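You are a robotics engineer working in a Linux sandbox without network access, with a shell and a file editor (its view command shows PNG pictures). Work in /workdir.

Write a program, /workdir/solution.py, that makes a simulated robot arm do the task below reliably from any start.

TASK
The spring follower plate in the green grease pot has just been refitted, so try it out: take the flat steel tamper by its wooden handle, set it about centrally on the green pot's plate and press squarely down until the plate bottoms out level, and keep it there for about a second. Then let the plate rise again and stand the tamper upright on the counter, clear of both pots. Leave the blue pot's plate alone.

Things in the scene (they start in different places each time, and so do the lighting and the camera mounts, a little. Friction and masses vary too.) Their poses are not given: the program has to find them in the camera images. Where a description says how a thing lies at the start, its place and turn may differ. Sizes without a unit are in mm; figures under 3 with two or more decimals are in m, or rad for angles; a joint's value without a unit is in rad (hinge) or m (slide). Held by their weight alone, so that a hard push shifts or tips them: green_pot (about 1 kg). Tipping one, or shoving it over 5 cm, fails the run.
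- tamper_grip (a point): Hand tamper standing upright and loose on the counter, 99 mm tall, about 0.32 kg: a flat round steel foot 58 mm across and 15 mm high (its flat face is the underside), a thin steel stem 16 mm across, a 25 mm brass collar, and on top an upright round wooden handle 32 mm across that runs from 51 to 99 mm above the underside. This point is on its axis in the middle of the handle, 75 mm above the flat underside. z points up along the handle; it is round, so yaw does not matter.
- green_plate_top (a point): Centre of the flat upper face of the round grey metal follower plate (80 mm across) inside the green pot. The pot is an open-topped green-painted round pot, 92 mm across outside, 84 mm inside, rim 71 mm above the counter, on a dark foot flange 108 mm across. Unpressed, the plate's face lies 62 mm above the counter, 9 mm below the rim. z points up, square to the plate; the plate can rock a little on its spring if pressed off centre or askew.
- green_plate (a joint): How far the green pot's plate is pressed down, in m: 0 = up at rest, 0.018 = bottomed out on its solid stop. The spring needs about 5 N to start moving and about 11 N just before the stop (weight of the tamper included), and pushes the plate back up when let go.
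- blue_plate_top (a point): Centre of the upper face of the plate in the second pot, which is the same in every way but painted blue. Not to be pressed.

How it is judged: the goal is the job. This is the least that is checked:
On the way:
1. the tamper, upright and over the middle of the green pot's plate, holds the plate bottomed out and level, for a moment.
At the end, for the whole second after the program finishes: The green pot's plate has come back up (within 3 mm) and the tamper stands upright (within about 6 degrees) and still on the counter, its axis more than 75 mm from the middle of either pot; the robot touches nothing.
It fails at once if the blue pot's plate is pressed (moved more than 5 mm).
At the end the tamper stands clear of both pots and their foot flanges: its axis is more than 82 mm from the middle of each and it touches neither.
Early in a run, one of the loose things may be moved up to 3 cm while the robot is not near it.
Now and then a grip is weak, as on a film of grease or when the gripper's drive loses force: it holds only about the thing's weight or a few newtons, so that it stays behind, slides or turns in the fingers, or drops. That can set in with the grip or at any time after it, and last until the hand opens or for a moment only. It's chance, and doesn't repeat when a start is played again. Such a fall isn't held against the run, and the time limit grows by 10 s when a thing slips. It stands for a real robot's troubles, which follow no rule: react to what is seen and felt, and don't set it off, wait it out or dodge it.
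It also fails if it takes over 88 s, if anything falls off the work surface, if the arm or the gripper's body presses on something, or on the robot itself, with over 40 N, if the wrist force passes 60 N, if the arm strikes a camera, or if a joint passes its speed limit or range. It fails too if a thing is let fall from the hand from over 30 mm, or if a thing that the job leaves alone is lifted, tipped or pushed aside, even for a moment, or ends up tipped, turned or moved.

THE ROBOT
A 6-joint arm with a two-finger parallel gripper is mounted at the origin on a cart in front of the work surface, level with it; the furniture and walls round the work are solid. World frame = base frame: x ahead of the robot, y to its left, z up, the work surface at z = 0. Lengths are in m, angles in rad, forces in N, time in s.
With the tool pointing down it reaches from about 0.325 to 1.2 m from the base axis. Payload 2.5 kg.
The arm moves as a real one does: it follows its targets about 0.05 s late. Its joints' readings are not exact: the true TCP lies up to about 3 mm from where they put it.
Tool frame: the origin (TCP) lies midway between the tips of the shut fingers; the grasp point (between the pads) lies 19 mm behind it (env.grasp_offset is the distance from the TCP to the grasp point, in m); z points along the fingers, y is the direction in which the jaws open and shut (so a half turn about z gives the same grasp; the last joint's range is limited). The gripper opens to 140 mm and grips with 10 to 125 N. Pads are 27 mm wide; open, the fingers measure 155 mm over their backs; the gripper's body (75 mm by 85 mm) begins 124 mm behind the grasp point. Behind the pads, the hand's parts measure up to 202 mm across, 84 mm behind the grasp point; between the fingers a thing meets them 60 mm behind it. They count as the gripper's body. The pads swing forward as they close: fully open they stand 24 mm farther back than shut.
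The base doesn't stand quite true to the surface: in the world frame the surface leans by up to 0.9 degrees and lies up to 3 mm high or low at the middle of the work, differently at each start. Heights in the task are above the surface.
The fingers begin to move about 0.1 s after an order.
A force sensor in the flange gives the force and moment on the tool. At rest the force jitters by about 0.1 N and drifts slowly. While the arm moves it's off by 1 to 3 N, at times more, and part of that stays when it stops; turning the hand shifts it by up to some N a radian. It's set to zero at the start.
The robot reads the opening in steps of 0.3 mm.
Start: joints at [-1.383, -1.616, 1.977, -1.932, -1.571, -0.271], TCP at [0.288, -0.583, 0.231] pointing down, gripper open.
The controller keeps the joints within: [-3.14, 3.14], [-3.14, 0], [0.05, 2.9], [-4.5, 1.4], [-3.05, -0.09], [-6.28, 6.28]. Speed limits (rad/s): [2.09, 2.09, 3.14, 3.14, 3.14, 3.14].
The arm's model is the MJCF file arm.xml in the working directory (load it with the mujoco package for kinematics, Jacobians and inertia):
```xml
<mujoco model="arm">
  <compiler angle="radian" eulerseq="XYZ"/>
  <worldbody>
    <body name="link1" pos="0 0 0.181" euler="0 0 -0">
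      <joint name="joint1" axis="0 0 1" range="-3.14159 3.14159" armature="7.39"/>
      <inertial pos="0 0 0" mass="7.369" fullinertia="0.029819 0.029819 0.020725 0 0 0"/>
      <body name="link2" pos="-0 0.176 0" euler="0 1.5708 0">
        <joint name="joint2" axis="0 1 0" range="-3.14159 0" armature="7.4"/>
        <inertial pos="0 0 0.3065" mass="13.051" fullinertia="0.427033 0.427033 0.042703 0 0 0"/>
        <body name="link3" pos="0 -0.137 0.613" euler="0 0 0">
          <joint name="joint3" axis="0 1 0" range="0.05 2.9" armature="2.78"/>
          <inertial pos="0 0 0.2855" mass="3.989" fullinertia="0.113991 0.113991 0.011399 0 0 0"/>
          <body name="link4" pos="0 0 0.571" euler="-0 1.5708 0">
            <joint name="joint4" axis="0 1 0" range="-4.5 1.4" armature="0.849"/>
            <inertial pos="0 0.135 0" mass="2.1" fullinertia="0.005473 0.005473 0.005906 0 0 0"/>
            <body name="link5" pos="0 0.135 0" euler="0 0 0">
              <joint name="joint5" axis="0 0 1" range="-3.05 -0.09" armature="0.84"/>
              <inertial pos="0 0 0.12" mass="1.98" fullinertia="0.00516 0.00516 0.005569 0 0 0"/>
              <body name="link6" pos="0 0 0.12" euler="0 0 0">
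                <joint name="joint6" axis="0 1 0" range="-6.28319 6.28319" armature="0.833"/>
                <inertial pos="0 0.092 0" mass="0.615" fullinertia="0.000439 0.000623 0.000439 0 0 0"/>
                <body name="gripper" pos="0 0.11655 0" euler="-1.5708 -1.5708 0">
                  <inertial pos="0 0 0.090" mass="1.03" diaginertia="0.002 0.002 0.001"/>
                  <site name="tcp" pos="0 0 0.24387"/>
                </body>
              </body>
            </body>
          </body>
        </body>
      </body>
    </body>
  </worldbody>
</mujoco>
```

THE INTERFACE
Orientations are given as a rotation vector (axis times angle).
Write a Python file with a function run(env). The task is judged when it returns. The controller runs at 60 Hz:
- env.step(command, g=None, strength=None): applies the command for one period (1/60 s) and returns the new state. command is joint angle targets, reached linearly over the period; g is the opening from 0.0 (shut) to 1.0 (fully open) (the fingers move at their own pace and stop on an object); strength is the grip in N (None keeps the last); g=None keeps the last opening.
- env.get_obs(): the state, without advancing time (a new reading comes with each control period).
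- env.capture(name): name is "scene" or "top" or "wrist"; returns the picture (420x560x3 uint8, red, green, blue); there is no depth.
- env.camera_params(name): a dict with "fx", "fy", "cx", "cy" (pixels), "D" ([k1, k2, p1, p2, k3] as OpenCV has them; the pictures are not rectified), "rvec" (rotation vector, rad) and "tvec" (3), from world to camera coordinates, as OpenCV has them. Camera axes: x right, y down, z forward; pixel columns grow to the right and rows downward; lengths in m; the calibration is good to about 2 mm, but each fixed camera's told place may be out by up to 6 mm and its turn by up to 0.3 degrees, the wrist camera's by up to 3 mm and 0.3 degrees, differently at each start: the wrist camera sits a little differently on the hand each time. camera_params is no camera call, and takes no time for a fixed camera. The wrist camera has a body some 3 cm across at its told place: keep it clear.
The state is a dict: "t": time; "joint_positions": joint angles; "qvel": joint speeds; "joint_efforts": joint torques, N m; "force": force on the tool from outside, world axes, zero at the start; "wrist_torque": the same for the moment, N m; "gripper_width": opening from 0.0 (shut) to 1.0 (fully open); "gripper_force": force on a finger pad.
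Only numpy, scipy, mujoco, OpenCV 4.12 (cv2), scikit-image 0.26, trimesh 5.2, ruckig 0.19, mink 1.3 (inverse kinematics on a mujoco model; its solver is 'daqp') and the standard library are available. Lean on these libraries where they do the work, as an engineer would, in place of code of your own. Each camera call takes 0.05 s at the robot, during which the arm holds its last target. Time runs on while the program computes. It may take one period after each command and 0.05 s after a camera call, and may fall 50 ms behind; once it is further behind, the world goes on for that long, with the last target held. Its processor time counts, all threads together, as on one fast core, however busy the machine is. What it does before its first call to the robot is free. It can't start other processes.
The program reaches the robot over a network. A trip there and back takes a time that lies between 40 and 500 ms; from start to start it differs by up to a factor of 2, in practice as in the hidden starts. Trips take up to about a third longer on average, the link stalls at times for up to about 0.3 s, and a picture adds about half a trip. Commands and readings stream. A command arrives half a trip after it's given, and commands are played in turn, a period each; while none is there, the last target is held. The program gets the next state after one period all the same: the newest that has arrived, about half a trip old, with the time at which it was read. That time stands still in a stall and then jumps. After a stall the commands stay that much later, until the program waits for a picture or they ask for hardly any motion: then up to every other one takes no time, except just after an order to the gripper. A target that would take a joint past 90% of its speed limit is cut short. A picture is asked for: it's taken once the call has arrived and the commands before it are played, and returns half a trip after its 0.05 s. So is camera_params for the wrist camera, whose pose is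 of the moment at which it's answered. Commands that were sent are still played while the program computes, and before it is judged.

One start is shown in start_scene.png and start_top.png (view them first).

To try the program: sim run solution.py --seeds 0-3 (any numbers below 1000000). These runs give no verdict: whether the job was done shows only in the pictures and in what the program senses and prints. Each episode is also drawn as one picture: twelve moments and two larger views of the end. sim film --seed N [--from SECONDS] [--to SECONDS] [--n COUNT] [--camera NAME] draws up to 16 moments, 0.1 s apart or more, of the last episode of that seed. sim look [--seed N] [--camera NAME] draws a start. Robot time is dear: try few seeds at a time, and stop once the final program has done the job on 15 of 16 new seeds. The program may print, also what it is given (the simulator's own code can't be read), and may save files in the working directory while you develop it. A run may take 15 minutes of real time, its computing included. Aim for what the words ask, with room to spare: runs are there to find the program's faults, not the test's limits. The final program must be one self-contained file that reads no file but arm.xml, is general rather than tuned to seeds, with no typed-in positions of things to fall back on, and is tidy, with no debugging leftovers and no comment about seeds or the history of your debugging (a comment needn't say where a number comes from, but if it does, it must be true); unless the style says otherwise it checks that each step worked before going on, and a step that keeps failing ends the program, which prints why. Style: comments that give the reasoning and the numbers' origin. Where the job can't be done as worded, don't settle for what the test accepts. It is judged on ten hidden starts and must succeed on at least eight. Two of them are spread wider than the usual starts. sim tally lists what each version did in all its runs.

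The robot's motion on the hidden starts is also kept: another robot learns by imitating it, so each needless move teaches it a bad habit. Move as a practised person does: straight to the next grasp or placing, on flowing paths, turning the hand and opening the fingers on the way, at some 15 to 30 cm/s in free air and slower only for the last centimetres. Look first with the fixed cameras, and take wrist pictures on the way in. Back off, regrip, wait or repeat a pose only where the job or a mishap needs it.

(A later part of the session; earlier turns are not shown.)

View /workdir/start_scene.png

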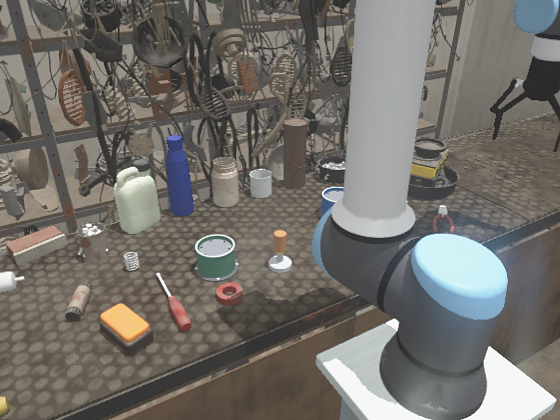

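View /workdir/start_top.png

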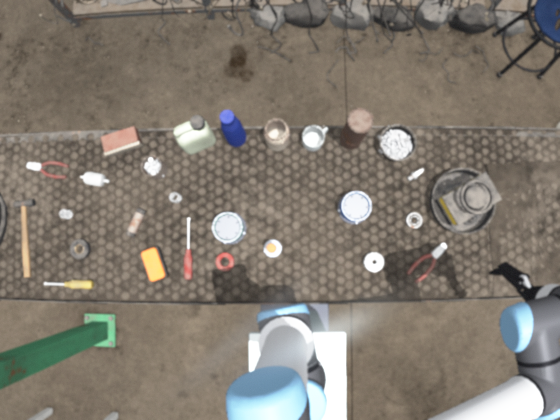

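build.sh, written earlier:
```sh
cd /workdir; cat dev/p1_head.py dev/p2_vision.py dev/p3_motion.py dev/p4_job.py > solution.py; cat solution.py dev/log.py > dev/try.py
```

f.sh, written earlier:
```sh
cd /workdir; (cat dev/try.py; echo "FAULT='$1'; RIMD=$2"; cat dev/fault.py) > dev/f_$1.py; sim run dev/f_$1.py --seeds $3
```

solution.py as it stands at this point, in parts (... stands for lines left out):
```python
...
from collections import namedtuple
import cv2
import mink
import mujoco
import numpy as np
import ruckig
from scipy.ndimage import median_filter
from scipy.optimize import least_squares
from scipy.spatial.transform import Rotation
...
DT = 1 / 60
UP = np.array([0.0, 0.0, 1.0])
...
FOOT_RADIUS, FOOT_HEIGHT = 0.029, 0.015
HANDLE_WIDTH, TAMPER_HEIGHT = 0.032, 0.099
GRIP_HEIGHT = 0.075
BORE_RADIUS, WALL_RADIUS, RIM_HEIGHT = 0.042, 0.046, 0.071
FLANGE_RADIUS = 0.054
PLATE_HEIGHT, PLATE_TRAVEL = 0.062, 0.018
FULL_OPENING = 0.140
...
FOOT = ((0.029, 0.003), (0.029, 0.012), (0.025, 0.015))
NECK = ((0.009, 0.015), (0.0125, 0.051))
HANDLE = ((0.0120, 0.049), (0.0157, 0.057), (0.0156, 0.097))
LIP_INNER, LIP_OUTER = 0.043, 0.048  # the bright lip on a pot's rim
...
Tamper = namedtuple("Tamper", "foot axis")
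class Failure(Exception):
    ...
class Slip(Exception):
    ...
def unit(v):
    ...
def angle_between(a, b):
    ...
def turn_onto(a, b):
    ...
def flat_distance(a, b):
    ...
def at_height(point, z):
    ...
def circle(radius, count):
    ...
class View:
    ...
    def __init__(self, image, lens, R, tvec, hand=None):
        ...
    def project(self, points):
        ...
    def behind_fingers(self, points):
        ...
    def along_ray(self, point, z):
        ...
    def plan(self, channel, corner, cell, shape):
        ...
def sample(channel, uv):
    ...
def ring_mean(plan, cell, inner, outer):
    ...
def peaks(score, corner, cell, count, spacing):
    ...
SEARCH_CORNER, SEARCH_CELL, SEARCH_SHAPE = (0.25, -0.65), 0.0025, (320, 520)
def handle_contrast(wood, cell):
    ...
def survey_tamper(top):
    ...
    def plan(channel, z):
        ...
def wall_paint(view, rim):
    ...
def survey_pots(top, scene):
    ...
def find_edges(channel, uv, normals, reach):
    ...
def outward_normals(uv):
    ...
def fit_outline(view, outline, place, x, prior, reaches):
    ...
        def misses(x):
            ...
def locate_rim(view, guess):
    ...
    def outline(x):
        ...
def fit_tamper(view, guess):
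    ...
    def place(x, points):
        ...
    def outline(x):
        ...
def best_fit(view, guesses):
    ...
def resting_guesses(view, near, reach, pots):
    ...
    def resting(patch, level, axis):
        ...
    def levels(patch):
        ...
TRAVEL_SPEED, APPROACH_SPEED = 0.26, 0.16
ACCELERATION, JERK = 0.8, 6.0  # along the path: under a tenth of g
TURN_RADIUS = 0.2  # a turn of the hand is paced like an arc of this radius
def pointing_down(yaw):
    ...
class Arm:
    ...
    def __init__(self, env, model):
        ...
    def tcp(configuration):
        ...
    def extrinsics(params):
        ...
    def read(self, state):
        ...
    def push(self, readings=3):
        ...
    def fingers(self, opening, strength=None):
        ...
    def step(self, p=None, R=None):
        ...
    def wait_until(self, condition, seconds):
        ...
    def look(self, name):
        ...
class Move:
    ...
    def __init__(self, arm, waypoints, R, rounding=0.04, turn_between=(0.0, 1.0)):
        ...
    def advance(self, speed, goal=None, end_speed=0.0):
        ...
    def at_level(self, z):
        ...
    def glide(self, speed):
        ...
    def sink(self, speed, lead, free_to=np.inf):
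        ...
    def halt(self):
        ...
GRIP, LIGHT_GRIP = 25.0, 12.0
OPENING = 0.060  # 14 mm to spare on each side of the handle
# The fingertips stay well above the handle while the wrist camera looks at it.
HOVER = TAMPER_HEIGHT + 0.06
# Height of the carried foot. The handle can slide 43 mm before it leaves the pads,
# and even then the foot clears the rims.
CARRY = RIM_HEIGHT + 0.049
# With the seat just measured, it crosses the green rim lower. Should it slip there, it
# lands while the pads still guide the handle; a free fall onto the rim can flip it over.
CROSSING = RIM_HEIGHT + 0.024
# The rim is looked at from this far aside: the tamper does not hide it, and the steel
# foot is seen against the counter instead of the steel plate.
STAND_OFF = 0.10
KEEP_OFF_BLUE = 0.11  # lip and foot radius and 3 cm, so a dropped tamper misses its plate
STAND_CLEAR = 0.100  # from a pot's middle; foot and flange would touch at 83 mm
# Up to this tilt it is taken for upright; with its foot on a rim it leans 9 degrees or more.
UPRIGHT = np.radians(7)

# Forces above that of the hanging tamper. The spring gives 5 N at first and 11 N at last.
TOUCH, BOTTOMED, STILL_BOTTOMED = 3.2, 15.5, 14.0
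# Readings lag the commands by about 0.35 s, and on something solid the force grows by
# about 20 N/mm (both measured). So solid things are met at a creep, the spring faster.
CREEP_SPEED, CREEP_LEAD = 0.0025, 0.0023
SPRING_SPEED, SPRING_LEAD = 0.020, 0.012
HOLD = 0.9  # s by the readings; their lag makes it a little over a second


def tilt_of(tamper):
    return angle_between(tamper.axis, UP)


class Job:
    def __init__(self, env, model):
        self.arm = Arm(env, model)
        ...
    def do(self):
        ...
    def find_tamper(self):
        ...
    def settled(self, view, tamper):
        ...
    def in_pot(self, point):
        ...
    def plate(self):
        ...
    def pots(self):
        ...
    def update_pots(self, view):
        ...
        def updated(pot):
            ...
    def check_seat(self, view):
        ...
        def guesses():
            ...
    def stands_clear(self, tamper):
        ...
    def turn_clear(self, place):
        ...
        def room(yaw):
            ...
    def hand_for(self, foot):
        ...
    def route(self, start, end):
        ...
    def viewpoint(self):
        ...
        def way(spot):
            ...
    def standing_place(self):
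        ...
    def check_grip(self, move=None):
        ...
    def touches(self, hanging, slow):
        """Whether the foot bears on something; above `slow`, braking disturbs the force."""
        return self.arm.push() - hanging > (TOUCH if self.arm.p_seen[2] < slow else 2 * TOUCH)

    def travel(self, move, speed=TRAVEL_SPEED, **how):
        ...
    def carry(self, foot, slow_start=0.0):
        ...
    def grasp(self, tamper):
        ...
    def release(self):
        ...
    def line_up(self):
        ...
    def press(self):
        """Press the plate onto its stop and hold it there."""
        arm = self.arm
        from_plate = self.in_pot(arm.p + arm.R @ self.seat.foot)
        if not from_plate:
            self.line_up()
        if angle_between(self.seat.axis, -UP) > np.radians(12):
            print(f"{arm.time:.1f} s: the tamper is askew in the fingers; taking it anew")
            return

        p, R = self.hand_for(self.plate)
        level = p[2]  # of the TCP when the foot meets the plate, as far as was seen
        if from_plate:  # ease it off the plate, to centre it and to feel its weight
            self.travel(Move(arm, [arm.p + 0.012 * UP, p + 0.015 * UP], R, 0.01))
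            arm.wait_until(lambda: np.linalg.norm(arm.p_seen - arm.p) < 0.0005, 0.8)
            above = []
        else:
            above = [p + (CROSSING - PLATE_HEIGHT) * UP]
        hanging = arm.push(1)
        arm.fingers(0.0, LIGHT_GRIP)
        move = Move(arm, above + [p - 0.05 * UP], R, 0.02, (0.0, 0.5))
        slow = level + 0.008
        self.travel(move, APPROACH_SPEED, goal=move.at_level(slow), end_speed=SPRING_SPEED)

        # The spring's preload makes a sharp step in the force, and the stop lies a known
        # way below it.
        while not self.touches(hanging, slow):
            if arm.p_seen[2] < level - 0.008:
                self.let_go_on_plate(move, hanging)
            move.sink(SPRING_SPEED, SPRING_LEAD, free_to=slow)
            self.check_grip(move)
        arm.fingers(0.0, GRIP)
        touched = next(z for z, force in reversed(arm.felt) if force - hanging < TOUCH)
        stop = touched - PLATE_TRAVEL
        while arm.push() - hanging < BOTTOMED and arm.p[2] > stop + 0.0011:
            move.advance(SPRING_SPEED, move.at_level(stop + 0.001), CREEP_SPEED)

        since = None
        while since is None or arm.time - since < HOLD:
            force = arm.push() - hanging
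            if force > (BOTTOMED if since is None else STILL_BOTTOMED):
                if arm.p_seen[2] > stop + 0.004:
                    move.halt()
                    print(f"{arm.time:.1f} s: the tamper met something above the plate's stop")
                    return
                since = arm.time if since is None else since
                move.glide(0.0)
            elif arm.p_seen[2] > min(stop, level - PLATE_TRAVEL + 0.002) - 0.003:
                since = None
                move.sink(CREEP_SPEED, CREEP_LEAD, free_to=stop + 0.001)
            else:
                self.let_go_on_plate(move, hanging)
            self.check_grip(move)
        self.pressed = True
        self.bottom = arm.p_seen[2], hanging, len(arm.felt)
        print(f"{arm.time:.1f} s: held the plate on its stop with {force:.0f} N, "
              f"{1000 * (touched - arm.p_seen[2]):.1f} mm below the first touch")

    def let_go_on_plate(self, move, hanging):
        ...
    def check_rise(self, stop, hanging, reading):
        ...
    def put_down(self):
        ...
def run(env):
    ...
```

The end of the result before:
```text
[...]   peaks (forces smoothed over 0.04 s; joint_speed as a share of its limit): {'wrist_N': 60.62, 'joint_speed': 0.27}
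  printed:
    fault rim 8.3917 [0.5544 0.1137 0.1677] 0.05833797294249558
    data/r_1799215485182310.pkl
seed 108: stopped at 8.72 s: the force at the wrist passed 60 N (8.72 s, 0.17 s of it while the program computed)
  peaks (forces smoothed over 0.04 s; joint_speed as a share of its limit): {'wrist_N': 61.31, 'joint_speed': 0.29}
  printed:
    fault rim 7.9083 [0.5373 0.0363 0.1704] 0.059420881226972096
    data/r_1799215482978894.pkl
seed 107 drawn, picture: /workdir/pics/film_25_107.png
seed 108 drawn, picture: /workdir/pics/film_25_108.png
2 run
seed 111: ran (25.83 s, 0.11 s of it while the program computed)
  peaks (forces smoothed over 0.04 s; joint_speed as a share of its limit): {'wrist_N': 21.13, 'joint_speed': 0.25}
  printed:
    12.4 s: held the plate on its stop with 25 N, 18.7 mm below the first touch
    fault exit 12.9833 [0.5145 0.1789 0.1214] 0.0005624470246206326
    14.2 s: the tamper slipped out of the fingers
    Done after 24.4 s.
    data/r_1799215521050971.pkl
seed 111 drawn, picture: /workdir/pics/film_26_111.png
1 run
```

```bash
cd /workdir; sim film --seed 107 --from 8.5 --to 9.2 --n 8 --camera wrist; cp pics/part_*_107.png /tmp/ ; ls -t pics | head -2
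```

View /workdir/pics/part_2_107.png

```text
picture: /workdir/pics/part_2_107.png
part_2_107.png
film_26_111.png
```

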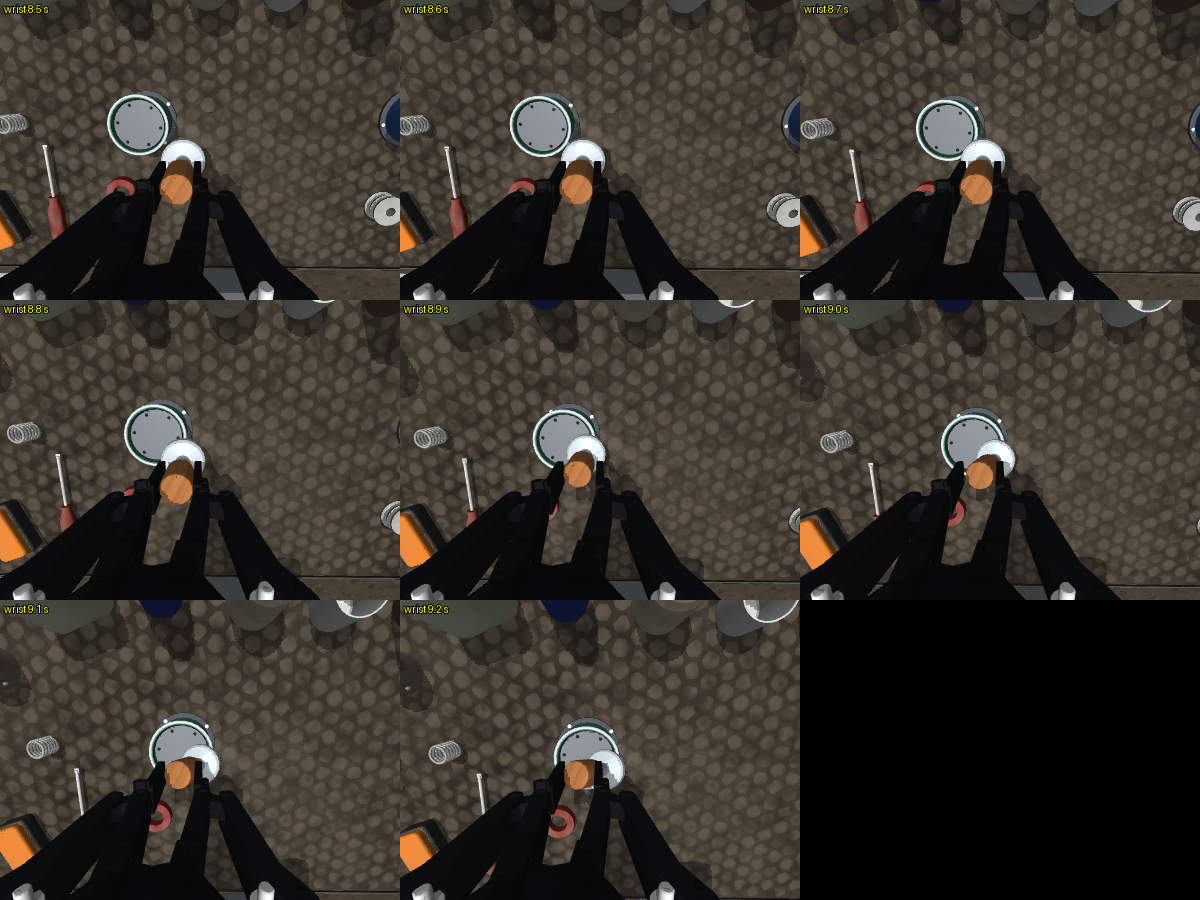

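```bash
cd /workdir; python - <<'E'
s=open('dev/p4_job.py').read()
a=s.index("# With the seat just measured");b=s.index("# The rim is looked at")
s=s[:a]+s[b:]
s=s.replace("SPRING_SPEED, SPRING_LEAD = 0.020, 0.012\n","""SPRING_SPEED, SPRING_LEAD = 0.020, 0.012
# A tamper dropped into the pot leaves 33 mm before the shut fingers would press it onto
# the stop. At this speed the drop is read in time.
ENTRY_SPEED = 0.06
""")
a=s.index("        if from_plate:  # ease");b=s.index("        arm.fingers(0.0, GRIP)\n        touched")
s=s[:a]+'''        slow = level + 0.008
        arm.fingers(0.0, LIGHT_GRIP)
        if from_plate:  # ease it off the plate, to centre it and to feel its weight
            self.travel(Move(arm, [arm.p + 0.012 * UP, p + 0.015 * UP], R, 0.01))
            arm.wait_until(lambda: np.linalg.norm(arm.p_seen - arm.p) < 0.0005, 0.8)
            hanging = arm.push()
            move = Move(arm, [p - 0.05 * UP], R)
        else:
            hanging = arm.push(1)
            above = p + (CARRY - PLATE_HEIGHT) * UP
            move = Move(arm, [above, p - 0.05 * UP], R, turn_between=(0.0, 0.5))
            self.travel(move, goal=move.at_level(above[2]), end_speed=ENTRY_SPEED)

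        # The spring's preload makes a sharp step in the force, and the stop lies a known
        # way below it.
        while not self.touches(hanging, slow):
            if arm.p[2] > slow + 0.0005:
                move.advance(ENTRY_SPEED, move.at_level(slow), SPRING_SPEED)
            elif arm.p_seen[2] > level - 0.008:
                move.sink(SPRING_SPEED, SPRING_LEAD, free_to=slow)
            else:
                self.let_go_on_plate(move, hanging)
            self.check_grip(move)
'''+s[b:]
s=s.replace('''        """Whether the foot bears on something; above `slow`, braking disturbs the force."""
        return self.arm.push() - hanging > (TOUCH if self.arm.p_seen[2] < slow else 2 * TOUCH)
''','''        """Whether the foot bears on something."""
        if self.arm.p_seen[2] > slow:  # above this height, braking disturbs the force
            return self.arm.push(5) - hanging > 2 * TOUCH
        return self.arm.push() - hanging > TOUCH
''')
s=s.replace('''        while arm.push() - hanging < BOTTOMED and arm.p[2] > stop + 0.0011:
            move.advance(SPRING_SPEED, move.at_level(stop + 0.001), CREEP_SPEED)
''','''        while arm.push() - hanging < BOTTOMED and arm.p[2] > stop + 0.0011:
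            move.advance(SPRING_SPEED, move.at_level(stop + 0.001), CREEP_SPEED)
            self.check_grip(move)
''')
open('dev/p4_job.py','w').write(s)
E
sh dev/build.sh; sh dev/f.sh rim 0.025 107;  sh dev/f.sh rim 0.012 108; sed -n '/^class Job/,$p' solution.py
```

```text
seed 107: ran (29.88 s, 0.12 s of it while the program computed)
  peaks (forces smoothed over 0.04 s; joint_speed as a share of its limit): {'wrist_N': 42.96, 'joint_speed': 0.28}
  printed:
    8.0 s: the tamper has slid 6 mm and turned 0 degrees in the fingers
    fault rim 8.5333 [0.5695 0.1449 0.1759] 0.02363766105692012
    9.5 s: the tamper slipped out of the fingers
    14.2 s: the tamper has slid -23 mm and turned 0 degrees in the fingers
    19.4 s: held the plate on its stop with 25 N, 18.9 mm below the first touch
    22.0 s: felt the plate follow for 19.5 mm
    Done after 28.4 s.
    data/r_1799215626562937.pkl
seed 107 drawn, picture: /workdir/pics/film_27_107.png
1 run
seed 108: stopped at 9.20 s: the force at the wrist passed 60 N (9.2 s, 0.16 s of it while the program computed)
  peaks (forces smoothed over 0.04 s; joint_speed as a share of its limit): {'wrist_N': 61.16, 'joint_speed': 0.29}
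  printed:
    fault rim 8.325 [0.5654 0.0751 0.1674] 0.011463826006764473
    data/r_1799215646576450.pkl
seed 108 drawn, picture: /workdir/pics/film_28_108.png
1 run
class Job:
    def __init__(self, env, model):
        self.arm = Arm(env, model)
        self.grasp_offset = env.grasp_offset
        top, scene = self.arm.look("top"), self.arm.look("scene")
        self.place = survey_tamper(top)  # where the tamper was last left
        self.green, self.blue = survey_pots(top, scene)
        self.home = None  # where it last stood on the counter, which is known to be free
        self.seat = None  # its pose in the hand's frame while it is held
        self.doubt = 0.0  # how far the height at which it will meet the counter may be out
        self.yaw = 0.0  # of the hand; straight ahead, the jaws open along the counter
        self.pressed = False
        self.bottom = None  # what check_rise needs to know of the press

    def do(self):
        """Each round looks at the tamper and does what is left to do."""
        for _ in range(7):
            tamper = self.find_tamper()
            if self.home is None or self.stands_clear(tamper):
                if self.pressed:
                    return
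                self.home = tamper.foot
            try:
                self.grasp(tamper)
                if not self.pressed:
                    self.press()
                self.put_down()
            except Slip as slip:
                print(f"{self.arm.time:.1f} s: {slip}")
        raise Failure("the tamper could not be kept in hand long enough to finish")

    # ---- looking

    def find_tamper(self):
        """Bring the open hand above the tamper and measure its pose."""
        arm, reach = self.arm, 0.06  # the survey's error, and it may have been moved
        arm.fingers(OPENING)
        for _ in range(4):
            self.turn_clear(self.place)
            hover = self.place + HOVER * UP
            waypoints = [hover]
            if arm.p[2] < hover[2] - 0.02:  # leave along the fingers before going sideways
                waypoints.insert(0, arm.p - arm.R[:, 2] * min(0.08, hover[2] - arm.p[2]))
            turn_between = (0.4 if len(waypoints) > 1 else 0.0, 1.0)
            self.travel(Move(arm, waypoints, pointing_down(self.yaw), 0.03, turn_between))
            view = arm.look("wrist")
            self.update_pots(view)
            tamper = best_fit(view, resting_guesses(view, self.place, reach, self.pots))
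            if tamper is None:  # look again from higher up, and farther round
                if hover[2] > HOVER + 0.1:
                    break
                self.place, reach = at_height(self.place, 0.12), 0.35
            elif flat_distance(tamper.foot + GRIP_HEIGHT * tamper.axis, hover) > 0.07:
                self.place = at_height(tamper.foot + GRIP_HEIGHT * tamper.axis, tamper.foot[2])
            else:
                return self.settled(view, tamper)
        raise Failure("the tamper is out of sight, or lies so that it cannot be taken")

    def settled(self, view, tamper):
        """Inside the pot the foot shows poorly, but there it can only stand on the plate."""
        grip = view.along_ray(tamper.foot + GRIP_HEIGHT * tamper.axis, self.plate[2] + GRIP_HEIGHT)
        if tilt_of(tamper) < UPRIGHT and self.in_pot(grip):
            return Tamper(grip - GRIP_HEIGHT * UP, UP)
        return tamper

    def in_pot(self, point):
        return flat_distance(point, self.green) < BORE_RADIUS - FOOT_RADIUS + 0.002

    @property
    def plate(self):
        return self.green - (RIM_HEIGHT - PLATE_HEIGHT) * UP

    @property
    def pots(self):
        return self.green, self.blue

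    def update_pots(self, view):
        """Take the places of the nearby pots from a wrist picture, where it shows them."""
        def updated(pot):
            rim = locate_rim(view, pot) if flat_distance(pot, self.arm.p) < 0.25 else None
            return pot if rim is None else rim

        self.green, self.blue = updated(self.green), updated(self.blue)

    def check_seat(self, view):
        """Measure how the tamper sits in the fingers."""
        self.check_grip()
        p, R = self.arm.p_seen, self.arm.R_seen
        was = Tamper(p + R @ self.seat.foot, R @ self.seat.axis)

        def guesses():
            # It can slide along the pads and swing about the line between them.
            for swing in (0.0, 0.2, -0.2, 0.45, -0.45, 0.75, -0.75):
                axis = Rotation.from_rotvec(swing * R[:, 1]).apply(was.axis)
                for slide in (0.0, 0.012, 0.025, -0.012):
                    yield Tamper(was.foot + GRIP_HEIGHT * was.axis - (GRIP_HEIGHT + slide) * axis, axis)

        seen = best_fit(view, guesses())
        if seen is None:
            self.doubt = 0.025
            return
        # Its size in the picture gives the distance only to about 5 mm. The handle hardly
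        # moves across the pads, which gives it to about 2 mm.
        ray = seen.foot + GRIP_HEIGHT * seen.axis - view.centre
        across = np.cross(R[:, 1], was.axis)
        scale = (was.foot - view.centre) @ across / (ray @ across)
        grip = view.centre + ray * np.clip(scale, 0.97, 1.03)
        # The fitted axis is good to about a degree. Only clear changes are believed.
        turned = angle_between(seen.axis, was.axis) > np.radians(3)
        axis = seen.axis if turned else was.axis
        foot = grip - GRIP_HEIGHT * axis
        slid = (was.foot - foot) @ axis
        if turned or abs(slid) > 0.0035:
            print(f"{self.arm.time:.1f} s: the tamper has slid {1000 * slid:.0f} mm and turned "
                  f"{np.degrees(angle_between(axis, was.axis)):.0f} degrees in the fingers")
            self.doubt = 0.006
        else:
            foot = foot + slid * axis
        self.seat = Tamper(R.T @ (foot - p), R.T @ axis)

    def stands_clear(self, tamper):
        return (tilt_of(tamper) < np.radians(4) and abs(tamper.foot[2] - self.home[2]) < 0.009
                and all(flat_distance(tamper.foot, pot) > STAND_CLEAR - 0.01 for pot in self.pots))

    # ---- planning

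    def turn_clear(self, place):
        """Change the yaw as little as lets the open fingers miss both pots."""
        def room(yaw):
            finger = (OPENING / 2 + 0.008) * pointing_down(yaw)[:, 1]  # to its back
            return min(flat_distance(place + side * finger, pot) - LIP_OUTER
                       for side in (1, -1) for pot in self.pots)

        # When the tamper stands on a pot, the fingers stay above the rim.
        if all(flat_distance(place, pot) > LIP_OUTER for pot in self.pots):
            yaws = sorted(np.radians(range(-90, 91, 15)), key=lambda yaw: abs(yaw - self.yaw))
            self.yaw = max(yaws, key=lambda yaw: min(room(yaw), 0.010))

    def hand_for(self, foot):
        """The hand's pose that holds the tamper upright with its underside at `foot`."""
        R = pointing_down(self.yaw)
        R = turn_onto(R @ self.seat.axis, UP) @ R
        return foot - R @ self.seat.foot, R

    def route(self, start, end):
        """Waypoints at the end's height that lead round the blue pot."""
        start, blue = at_height(start, end[2]), at_height(self.blue, end[2])
        leg = end - start
        share = (blue - start) @ leg / (leg @ leg + 1e-12)
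        aside = start + share * leg - blue
        if 0 < share < 1 and np.linalg.norm(aside) < KEEP_OFF_BLUE - 0.015:
            # Two corners, so that the legs to and from the detour keep off as well.
            abreast = blue + KEEP_OFF_BLUE * unit(aside + 1e-9)
            return [abreast - 0.4 * share * leg, abreast + 0.4 * (1 - share) * leg, end]
        return [end]

    def viewpoint(self):
        """The place beside the green pot that is least out of the way."""
        # The fingers hide what lies behind them, so the pot must be ahead or abreast.
        spots = [at_height(self.green, CARRY) - STAND_OFF * np.array([np.cos(a), np.sin(a), 0])
                 for a in self.yaw + np.radians(range(-100, 101, 5))]
        spots = [s for s in spots if flat_distance(s, self.blue) > KEEP_OFF_BLUE]

        def way(spot):
            corners = [at_height(self.arm.p, CARRY)] + self.route(self.arm.p, spot)
            return np.linalg.norm(np.diff(corners, axis=0), axis=1).sum()

        return min(spots, key=way)

    def standing_place(self):
        """Where the tamper stood, shifted if that is close to a pot."""
        place = self.home
        for pot in self.pots * 3:
            away = at_height(place - pot, 0.0)
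            place = place + unit(away) * max(0.0, STAND_CLEAR - np.linalg.norm(away))
        return place

    # ---- acting

    def check_grip(self, move=None):
        """The fingers shut as soon as the handle has left them."""
        if self.seat is not None and self.arm.opening < HANDLE_WIDTH - 0.010:
            self.seat = None
            self.place = at_height(self.arm.p_seen, PLATE_HEIGHT)  # it may be on a pot
            if move is not None:
                move.halt()
            raise Slip("the tamper slipped out of the fingers")

    def touches(self, hanging, slow):
        """Whether the foot bears on something."""
        if self.arm.p_seen[2] > slow:  # above this height, braking disturbs the force
            return self.arm.push(5) - hanging > 2 * TOUCH
        return self.arm.push() - hanging > TOUCH

    def travel(self, move, speed=TRAVEL_SPEED, **how):
        move.done = False
        while not move.done:
            move.advance(speed, **how)
            self.check_grip(move)

    def carry(self, foot, slow_start=0.0):
        """Lift the tamper straight up and bring it over or down to `foot`."""
        arm = self.arm
        p, R = self.hand_for(foot)
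        high = p + (CARRY - foot[2]) * UP
        waypoints = [at_height(arm.p, high[2])] + self.route(arm.p, high)
        move = Move(arm, waypoints + [p] * int(foot[2] < CARRY), R, turn_between=(0.3, 1.0))
        if slow_start:
            self.travel(move, 2 * SPRING_SPEED, goal=slow_start, end_speed=2 * SPRING_SPEED)
        self.travel(move)

    def grasp(self, tamper):
        arm = self.arm
        grip = tamper.foot + GRIP_HEIGHT * tamper.axis
        tilt = tilt_of(tamper)
        if tilt < UPRIGHT:
            tamper = Tamper(grip - GRIP_HEIGHT * UP, UP)
            self.turn_clear(grip)
            R = pointing_down(self.yaw)
        else:
            # Close the jaws square to the lean, and follow it with the hand up to 45
            # degrees; a lying tamper is then stood up with as much lean the other way.
            lean = unit(at_height(tamper.axis, 0.0))
            R = Rotation.from_rotvec(min(tilt, np.pi / 4) * np.cross(UP, lean)).as_matrix()
            self.yaw = np.arctan(lean[1] / lean[0])
            R = R @ pointing_down(self.yaw)
        p = grip + self.grasp_offset * R[:, 2]
        p[2] = max(p[2], self.home[2] + 0.015)  # the corners of leaning pads clear the counter

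        # Come in along the fingers for all of the handle's length.
        move = Move(arm, [p - 0.075 * R[:, 2], p], R, 0.025,
                    (0.0, 0.8 if tilt < UPRIGHT else 0.5))
        free = arm.push()
        while not move.done:
            move.advance(APPROACH_SPEED)
            if arm.push() - free > 12:
                move.halt()
                raise Slip("the fingers met something on the way down")
        # A tamper held askew pries at the pads with its heavy foot.
        arm.fingers(0.0, GRIP if tilt < np.pi / 4 else 3 * GRIP)
        self.place = at_height(grip, max(tamper.foot[2], 0.0))
        arm.wait_until(lambda: arm.opening < HANDLE_WIDTH + 0.002, 2.0)
        arm.wait_until(lambda: arm.state["gripper_force"] > GRIP / 2, 0.2)
        if abs(arm.opening - HANDLE_WIDTH) > 0.005:
            self.release()
            raise Slip("the fingers did not close on the handle")
        self.seat = Tamper(R.T @ (tamper.foot - p), R.T @ tamper.axis)
        # Put back where it was taken from, it meets the counter at the very same height.
        self.doubt = 0.002 if np.linalg.norm(tamper.foot - self.home) < 0.005 else 0.006

    def release(self):
        self.seat = None
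        self.arm.fingers(OPENING)
        if not self.arm.wait_until(lambda: self.arm.opening > HANDLE_WIDTH + 0.008, 2.0):
            raise Failure("the fingers do not open")

    def line_up(self):
        """Carry the tamper to the green pot and measure its rim and the tamper's seat."""
        # Tall things stand behind the pots, so the hand's wide side is not turned to them.
        self.yaw = np.clip(self.yaw, -np.pi / 4, np.pi / 4)
        for _ in range(3):
            self.carry(self.viewpoint())
            view = self.arm.look("wrist")
            self.check_seat(view)
            rim = locate_rim(view, self.green)
            green, blue = (0, 0) if rim is None else wall_paint(view, rim)
            # In shade or glare the paints still show about 12 and 27 grey levels.
            if green > 4:
                self.green = rim
                return
            if blue > 10:
                self.green, self.blue = self.blue, rim
            elif rim is None:
                self.green, self.blue = survey_pots(self.arm.look("top"), self.arm.look("scene"))
        self.put_down()
        raise Failure("the green pot is not to be found with the wrist camera")

    def press(self):
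        """Press the plate onto its stop and hold it there."""
        arm = self.arm
        from_plate = self.in_pot(arm.p + arm.R @ self.seat.foot)
        if not from_plate:
            self.line_up()
        if angle_between(self.seat.axis, -UP) > np.radians(12):
            print(f"{arm.time:.1f} s: the tamper is askew in the fingers; taking it anew")
            return

        p, R = self.hand_for(self.plate)
        level = p[2]  # of the TCP when the foot meets the plate, as far as was seen
        slow = level + 0.008
        arm.fingers(0.0, LIGHT_GRIP)
        if from_plate:  # ease it off the plate, to centre it and to feel its weight
            self.travel(Move(arm, [arm.p + 0.012 * UP, p + 0.015 * UP], R, 0.01))
            arm.wait_until(lambda: np.linalg.norm(arm.p_seen - arm.p) < 0.0005, 0.8)
            hanging = arm.push()
            move = Move(arm, [p - 0.05 * UP], R)
        else:
            hanging = arm.push(1)
            above = p + (CARRY - PLATE_HEIGHT) * UP
            move = Move(arm, [above, p - 0.05 * UP], R, turn_between=(0.0, 0.5))
            self.travel(move, goal=move.at_level(above[2]), end_speed=ENTRY_SPEED)

        # The spring's preload makes a sharp step in the force, and the stop lies a known
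        # way below it.
        while not self.touches(hanging, slow):
            if arm.p[2] > slow + 0.0005:
                move.advance(ENTRY_SPEED, move.at_level(slow), SPRING_SPEED)
            elif arm.p_seen[2] > level - 0.008:
                move.sink(SPRING_SPEED, SPRING_LEAD, free_to=slow)
            else:
                self.let_go_on_plate(move, hanging)
            self.check_grip(move)
        arm.fingers(0.0, GRIP)
        touched = next(z for z, force in reversed(arm.felt) if force - hanging < TOUCH)
        stop = touched - PLATE_TRAVEL
        while arm.push() - hanging < BOTTOMED and arm.p[2] > stop + 0.0011:
            move.advance(SPRING_SPEED, move.at_level(stop + 0.001), CREEP_SPEED)
            self.check_grip(move)

        since = None
        while since is None or arm.time - since < HOLD:
            force = arm.push() - hanging
            if force > (BOTTOMED if since is None else STILL_BOTTOMED):
                if arm.p_seen[2] > stop + 0.004:
                    move.halt()
                    print(f"{arm.time:.1f} s: the tamper met something above the plate's stop")
                    return
                since = arm.time if since is None else since
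                move.glide(0.0)
            elif arm.p_seen[2] > min(stop, level - PLATE_TRAVEL + 0.002) - 0.003:
                since = None
                move.sink(CREEP_SPEED, CREEP_LEAD, free_to=stop + 0.001)
            else:
                self.let_go_on_plate(move, hanging)
            self.check_grip(move)
        self.pressed = True
        self.bottom = arm.p_seen[2], hanging, len(arm.felt)
        print(f"{arm.time:.1f} s: held the plate on its stop with {force:.0f} N, "
              f"{1000 * (touched - arm.p_seen[2]):.1f} mm below the first touch")

    def let_go_on_plate(self, move, hanging):
        """Give up a press in which the hand sinks but the plate does not."""
        arm = self.arm
        move.halt()
        # The plate must come up under the tamper first, or the spring would fling it.
        move = Move(arm, [arm.p + (PLATE_TRAVEL + 0.005) * UP], arm.R)
        # Below the spring's preload the plate is up; it bears the tamper's 3 N at rest.
        while not move.done and arm.push() - hanging > 4.2:
            move.advance(SPRING_SPEED / 2)
        move.halt()
        self.place = at_height(arm.p, PLATE_HEIGHT)
        self.release()
        raise Slip("the tamper slid in the fingers during the press")

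    def check_rise(self, stop, hanging, reading):
        """The plate pushes on the rising tamper for as long as it follows it."""
        z, force = np.array(self.arm.felt[reading:]).T
        free = median_filter(force, 5) - hanging < TOUCH
        rise = z[np.argmax(free)] - stop
        verdict = "" if rise > PLATE_TRAVEL - 0.003 else ": it sticks, or the grip gave way"
        print(f"{self.arm.time:.1f} s: felt the plate follow for {1000 * rise:.1f} mm{verdict}")

    def put_down(self):
        """Stand the tamper on the counter, clear of the pots."""
        arm = self.arm
        place = self.standing_place()
        self.turn_clear(place)
        bottom, self.bottom = self.bottom, None
        # It stops high enough for a tamper that has slid to the very end of the pads.
        self.carry(place + 0.05 * UP, slow_start=PLATE_TRAVEL if bottom else 0.0)
        if bottom:
            self.check_rise(*bottom)
        view = arm.look("wrist")
        self.check_seat(view)
        self.update_pots(view)
        place = self.standing_place()

        p, R = self.hand_for(place)
        slow = p[2] + self.doubt  # creep for as far as the height is in doubt
        hanging = arm.push(1)
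        if angle_between(self.seat.axis, -UP) < UPRIGHT:
            arm.fingers(0.0, LIGHT_GRIP)
        move = Move(arm, [at_height(p, slow + 0.01), p - 0.02 * UP], R, 0.01, (0.0, 0.4))
        self.travel(move, APPROACH_SPEED, goal=move.at_level(slow), end_speed=CREEP_SPEED)
        while not self.touches(hanging, slow) and arm.p_seen[2] > p[2] - 0.008:
            move.sink(CREEP_SPEED, CREEP_LEAD, free_to=slow)
            self.check_grip(move)
        move.halt()
        self.place = place
        self.release()


def run(env):
    model = mujoco.MjModel.from_xml_path("arm.xml")
    try:
        job = Job(env, model)
        job.do()
    except Failure as failure:
        print(f"Stopped: {failure}.")
    else:
        print(f"Done after {job.arm.time:.1f} s.")
```

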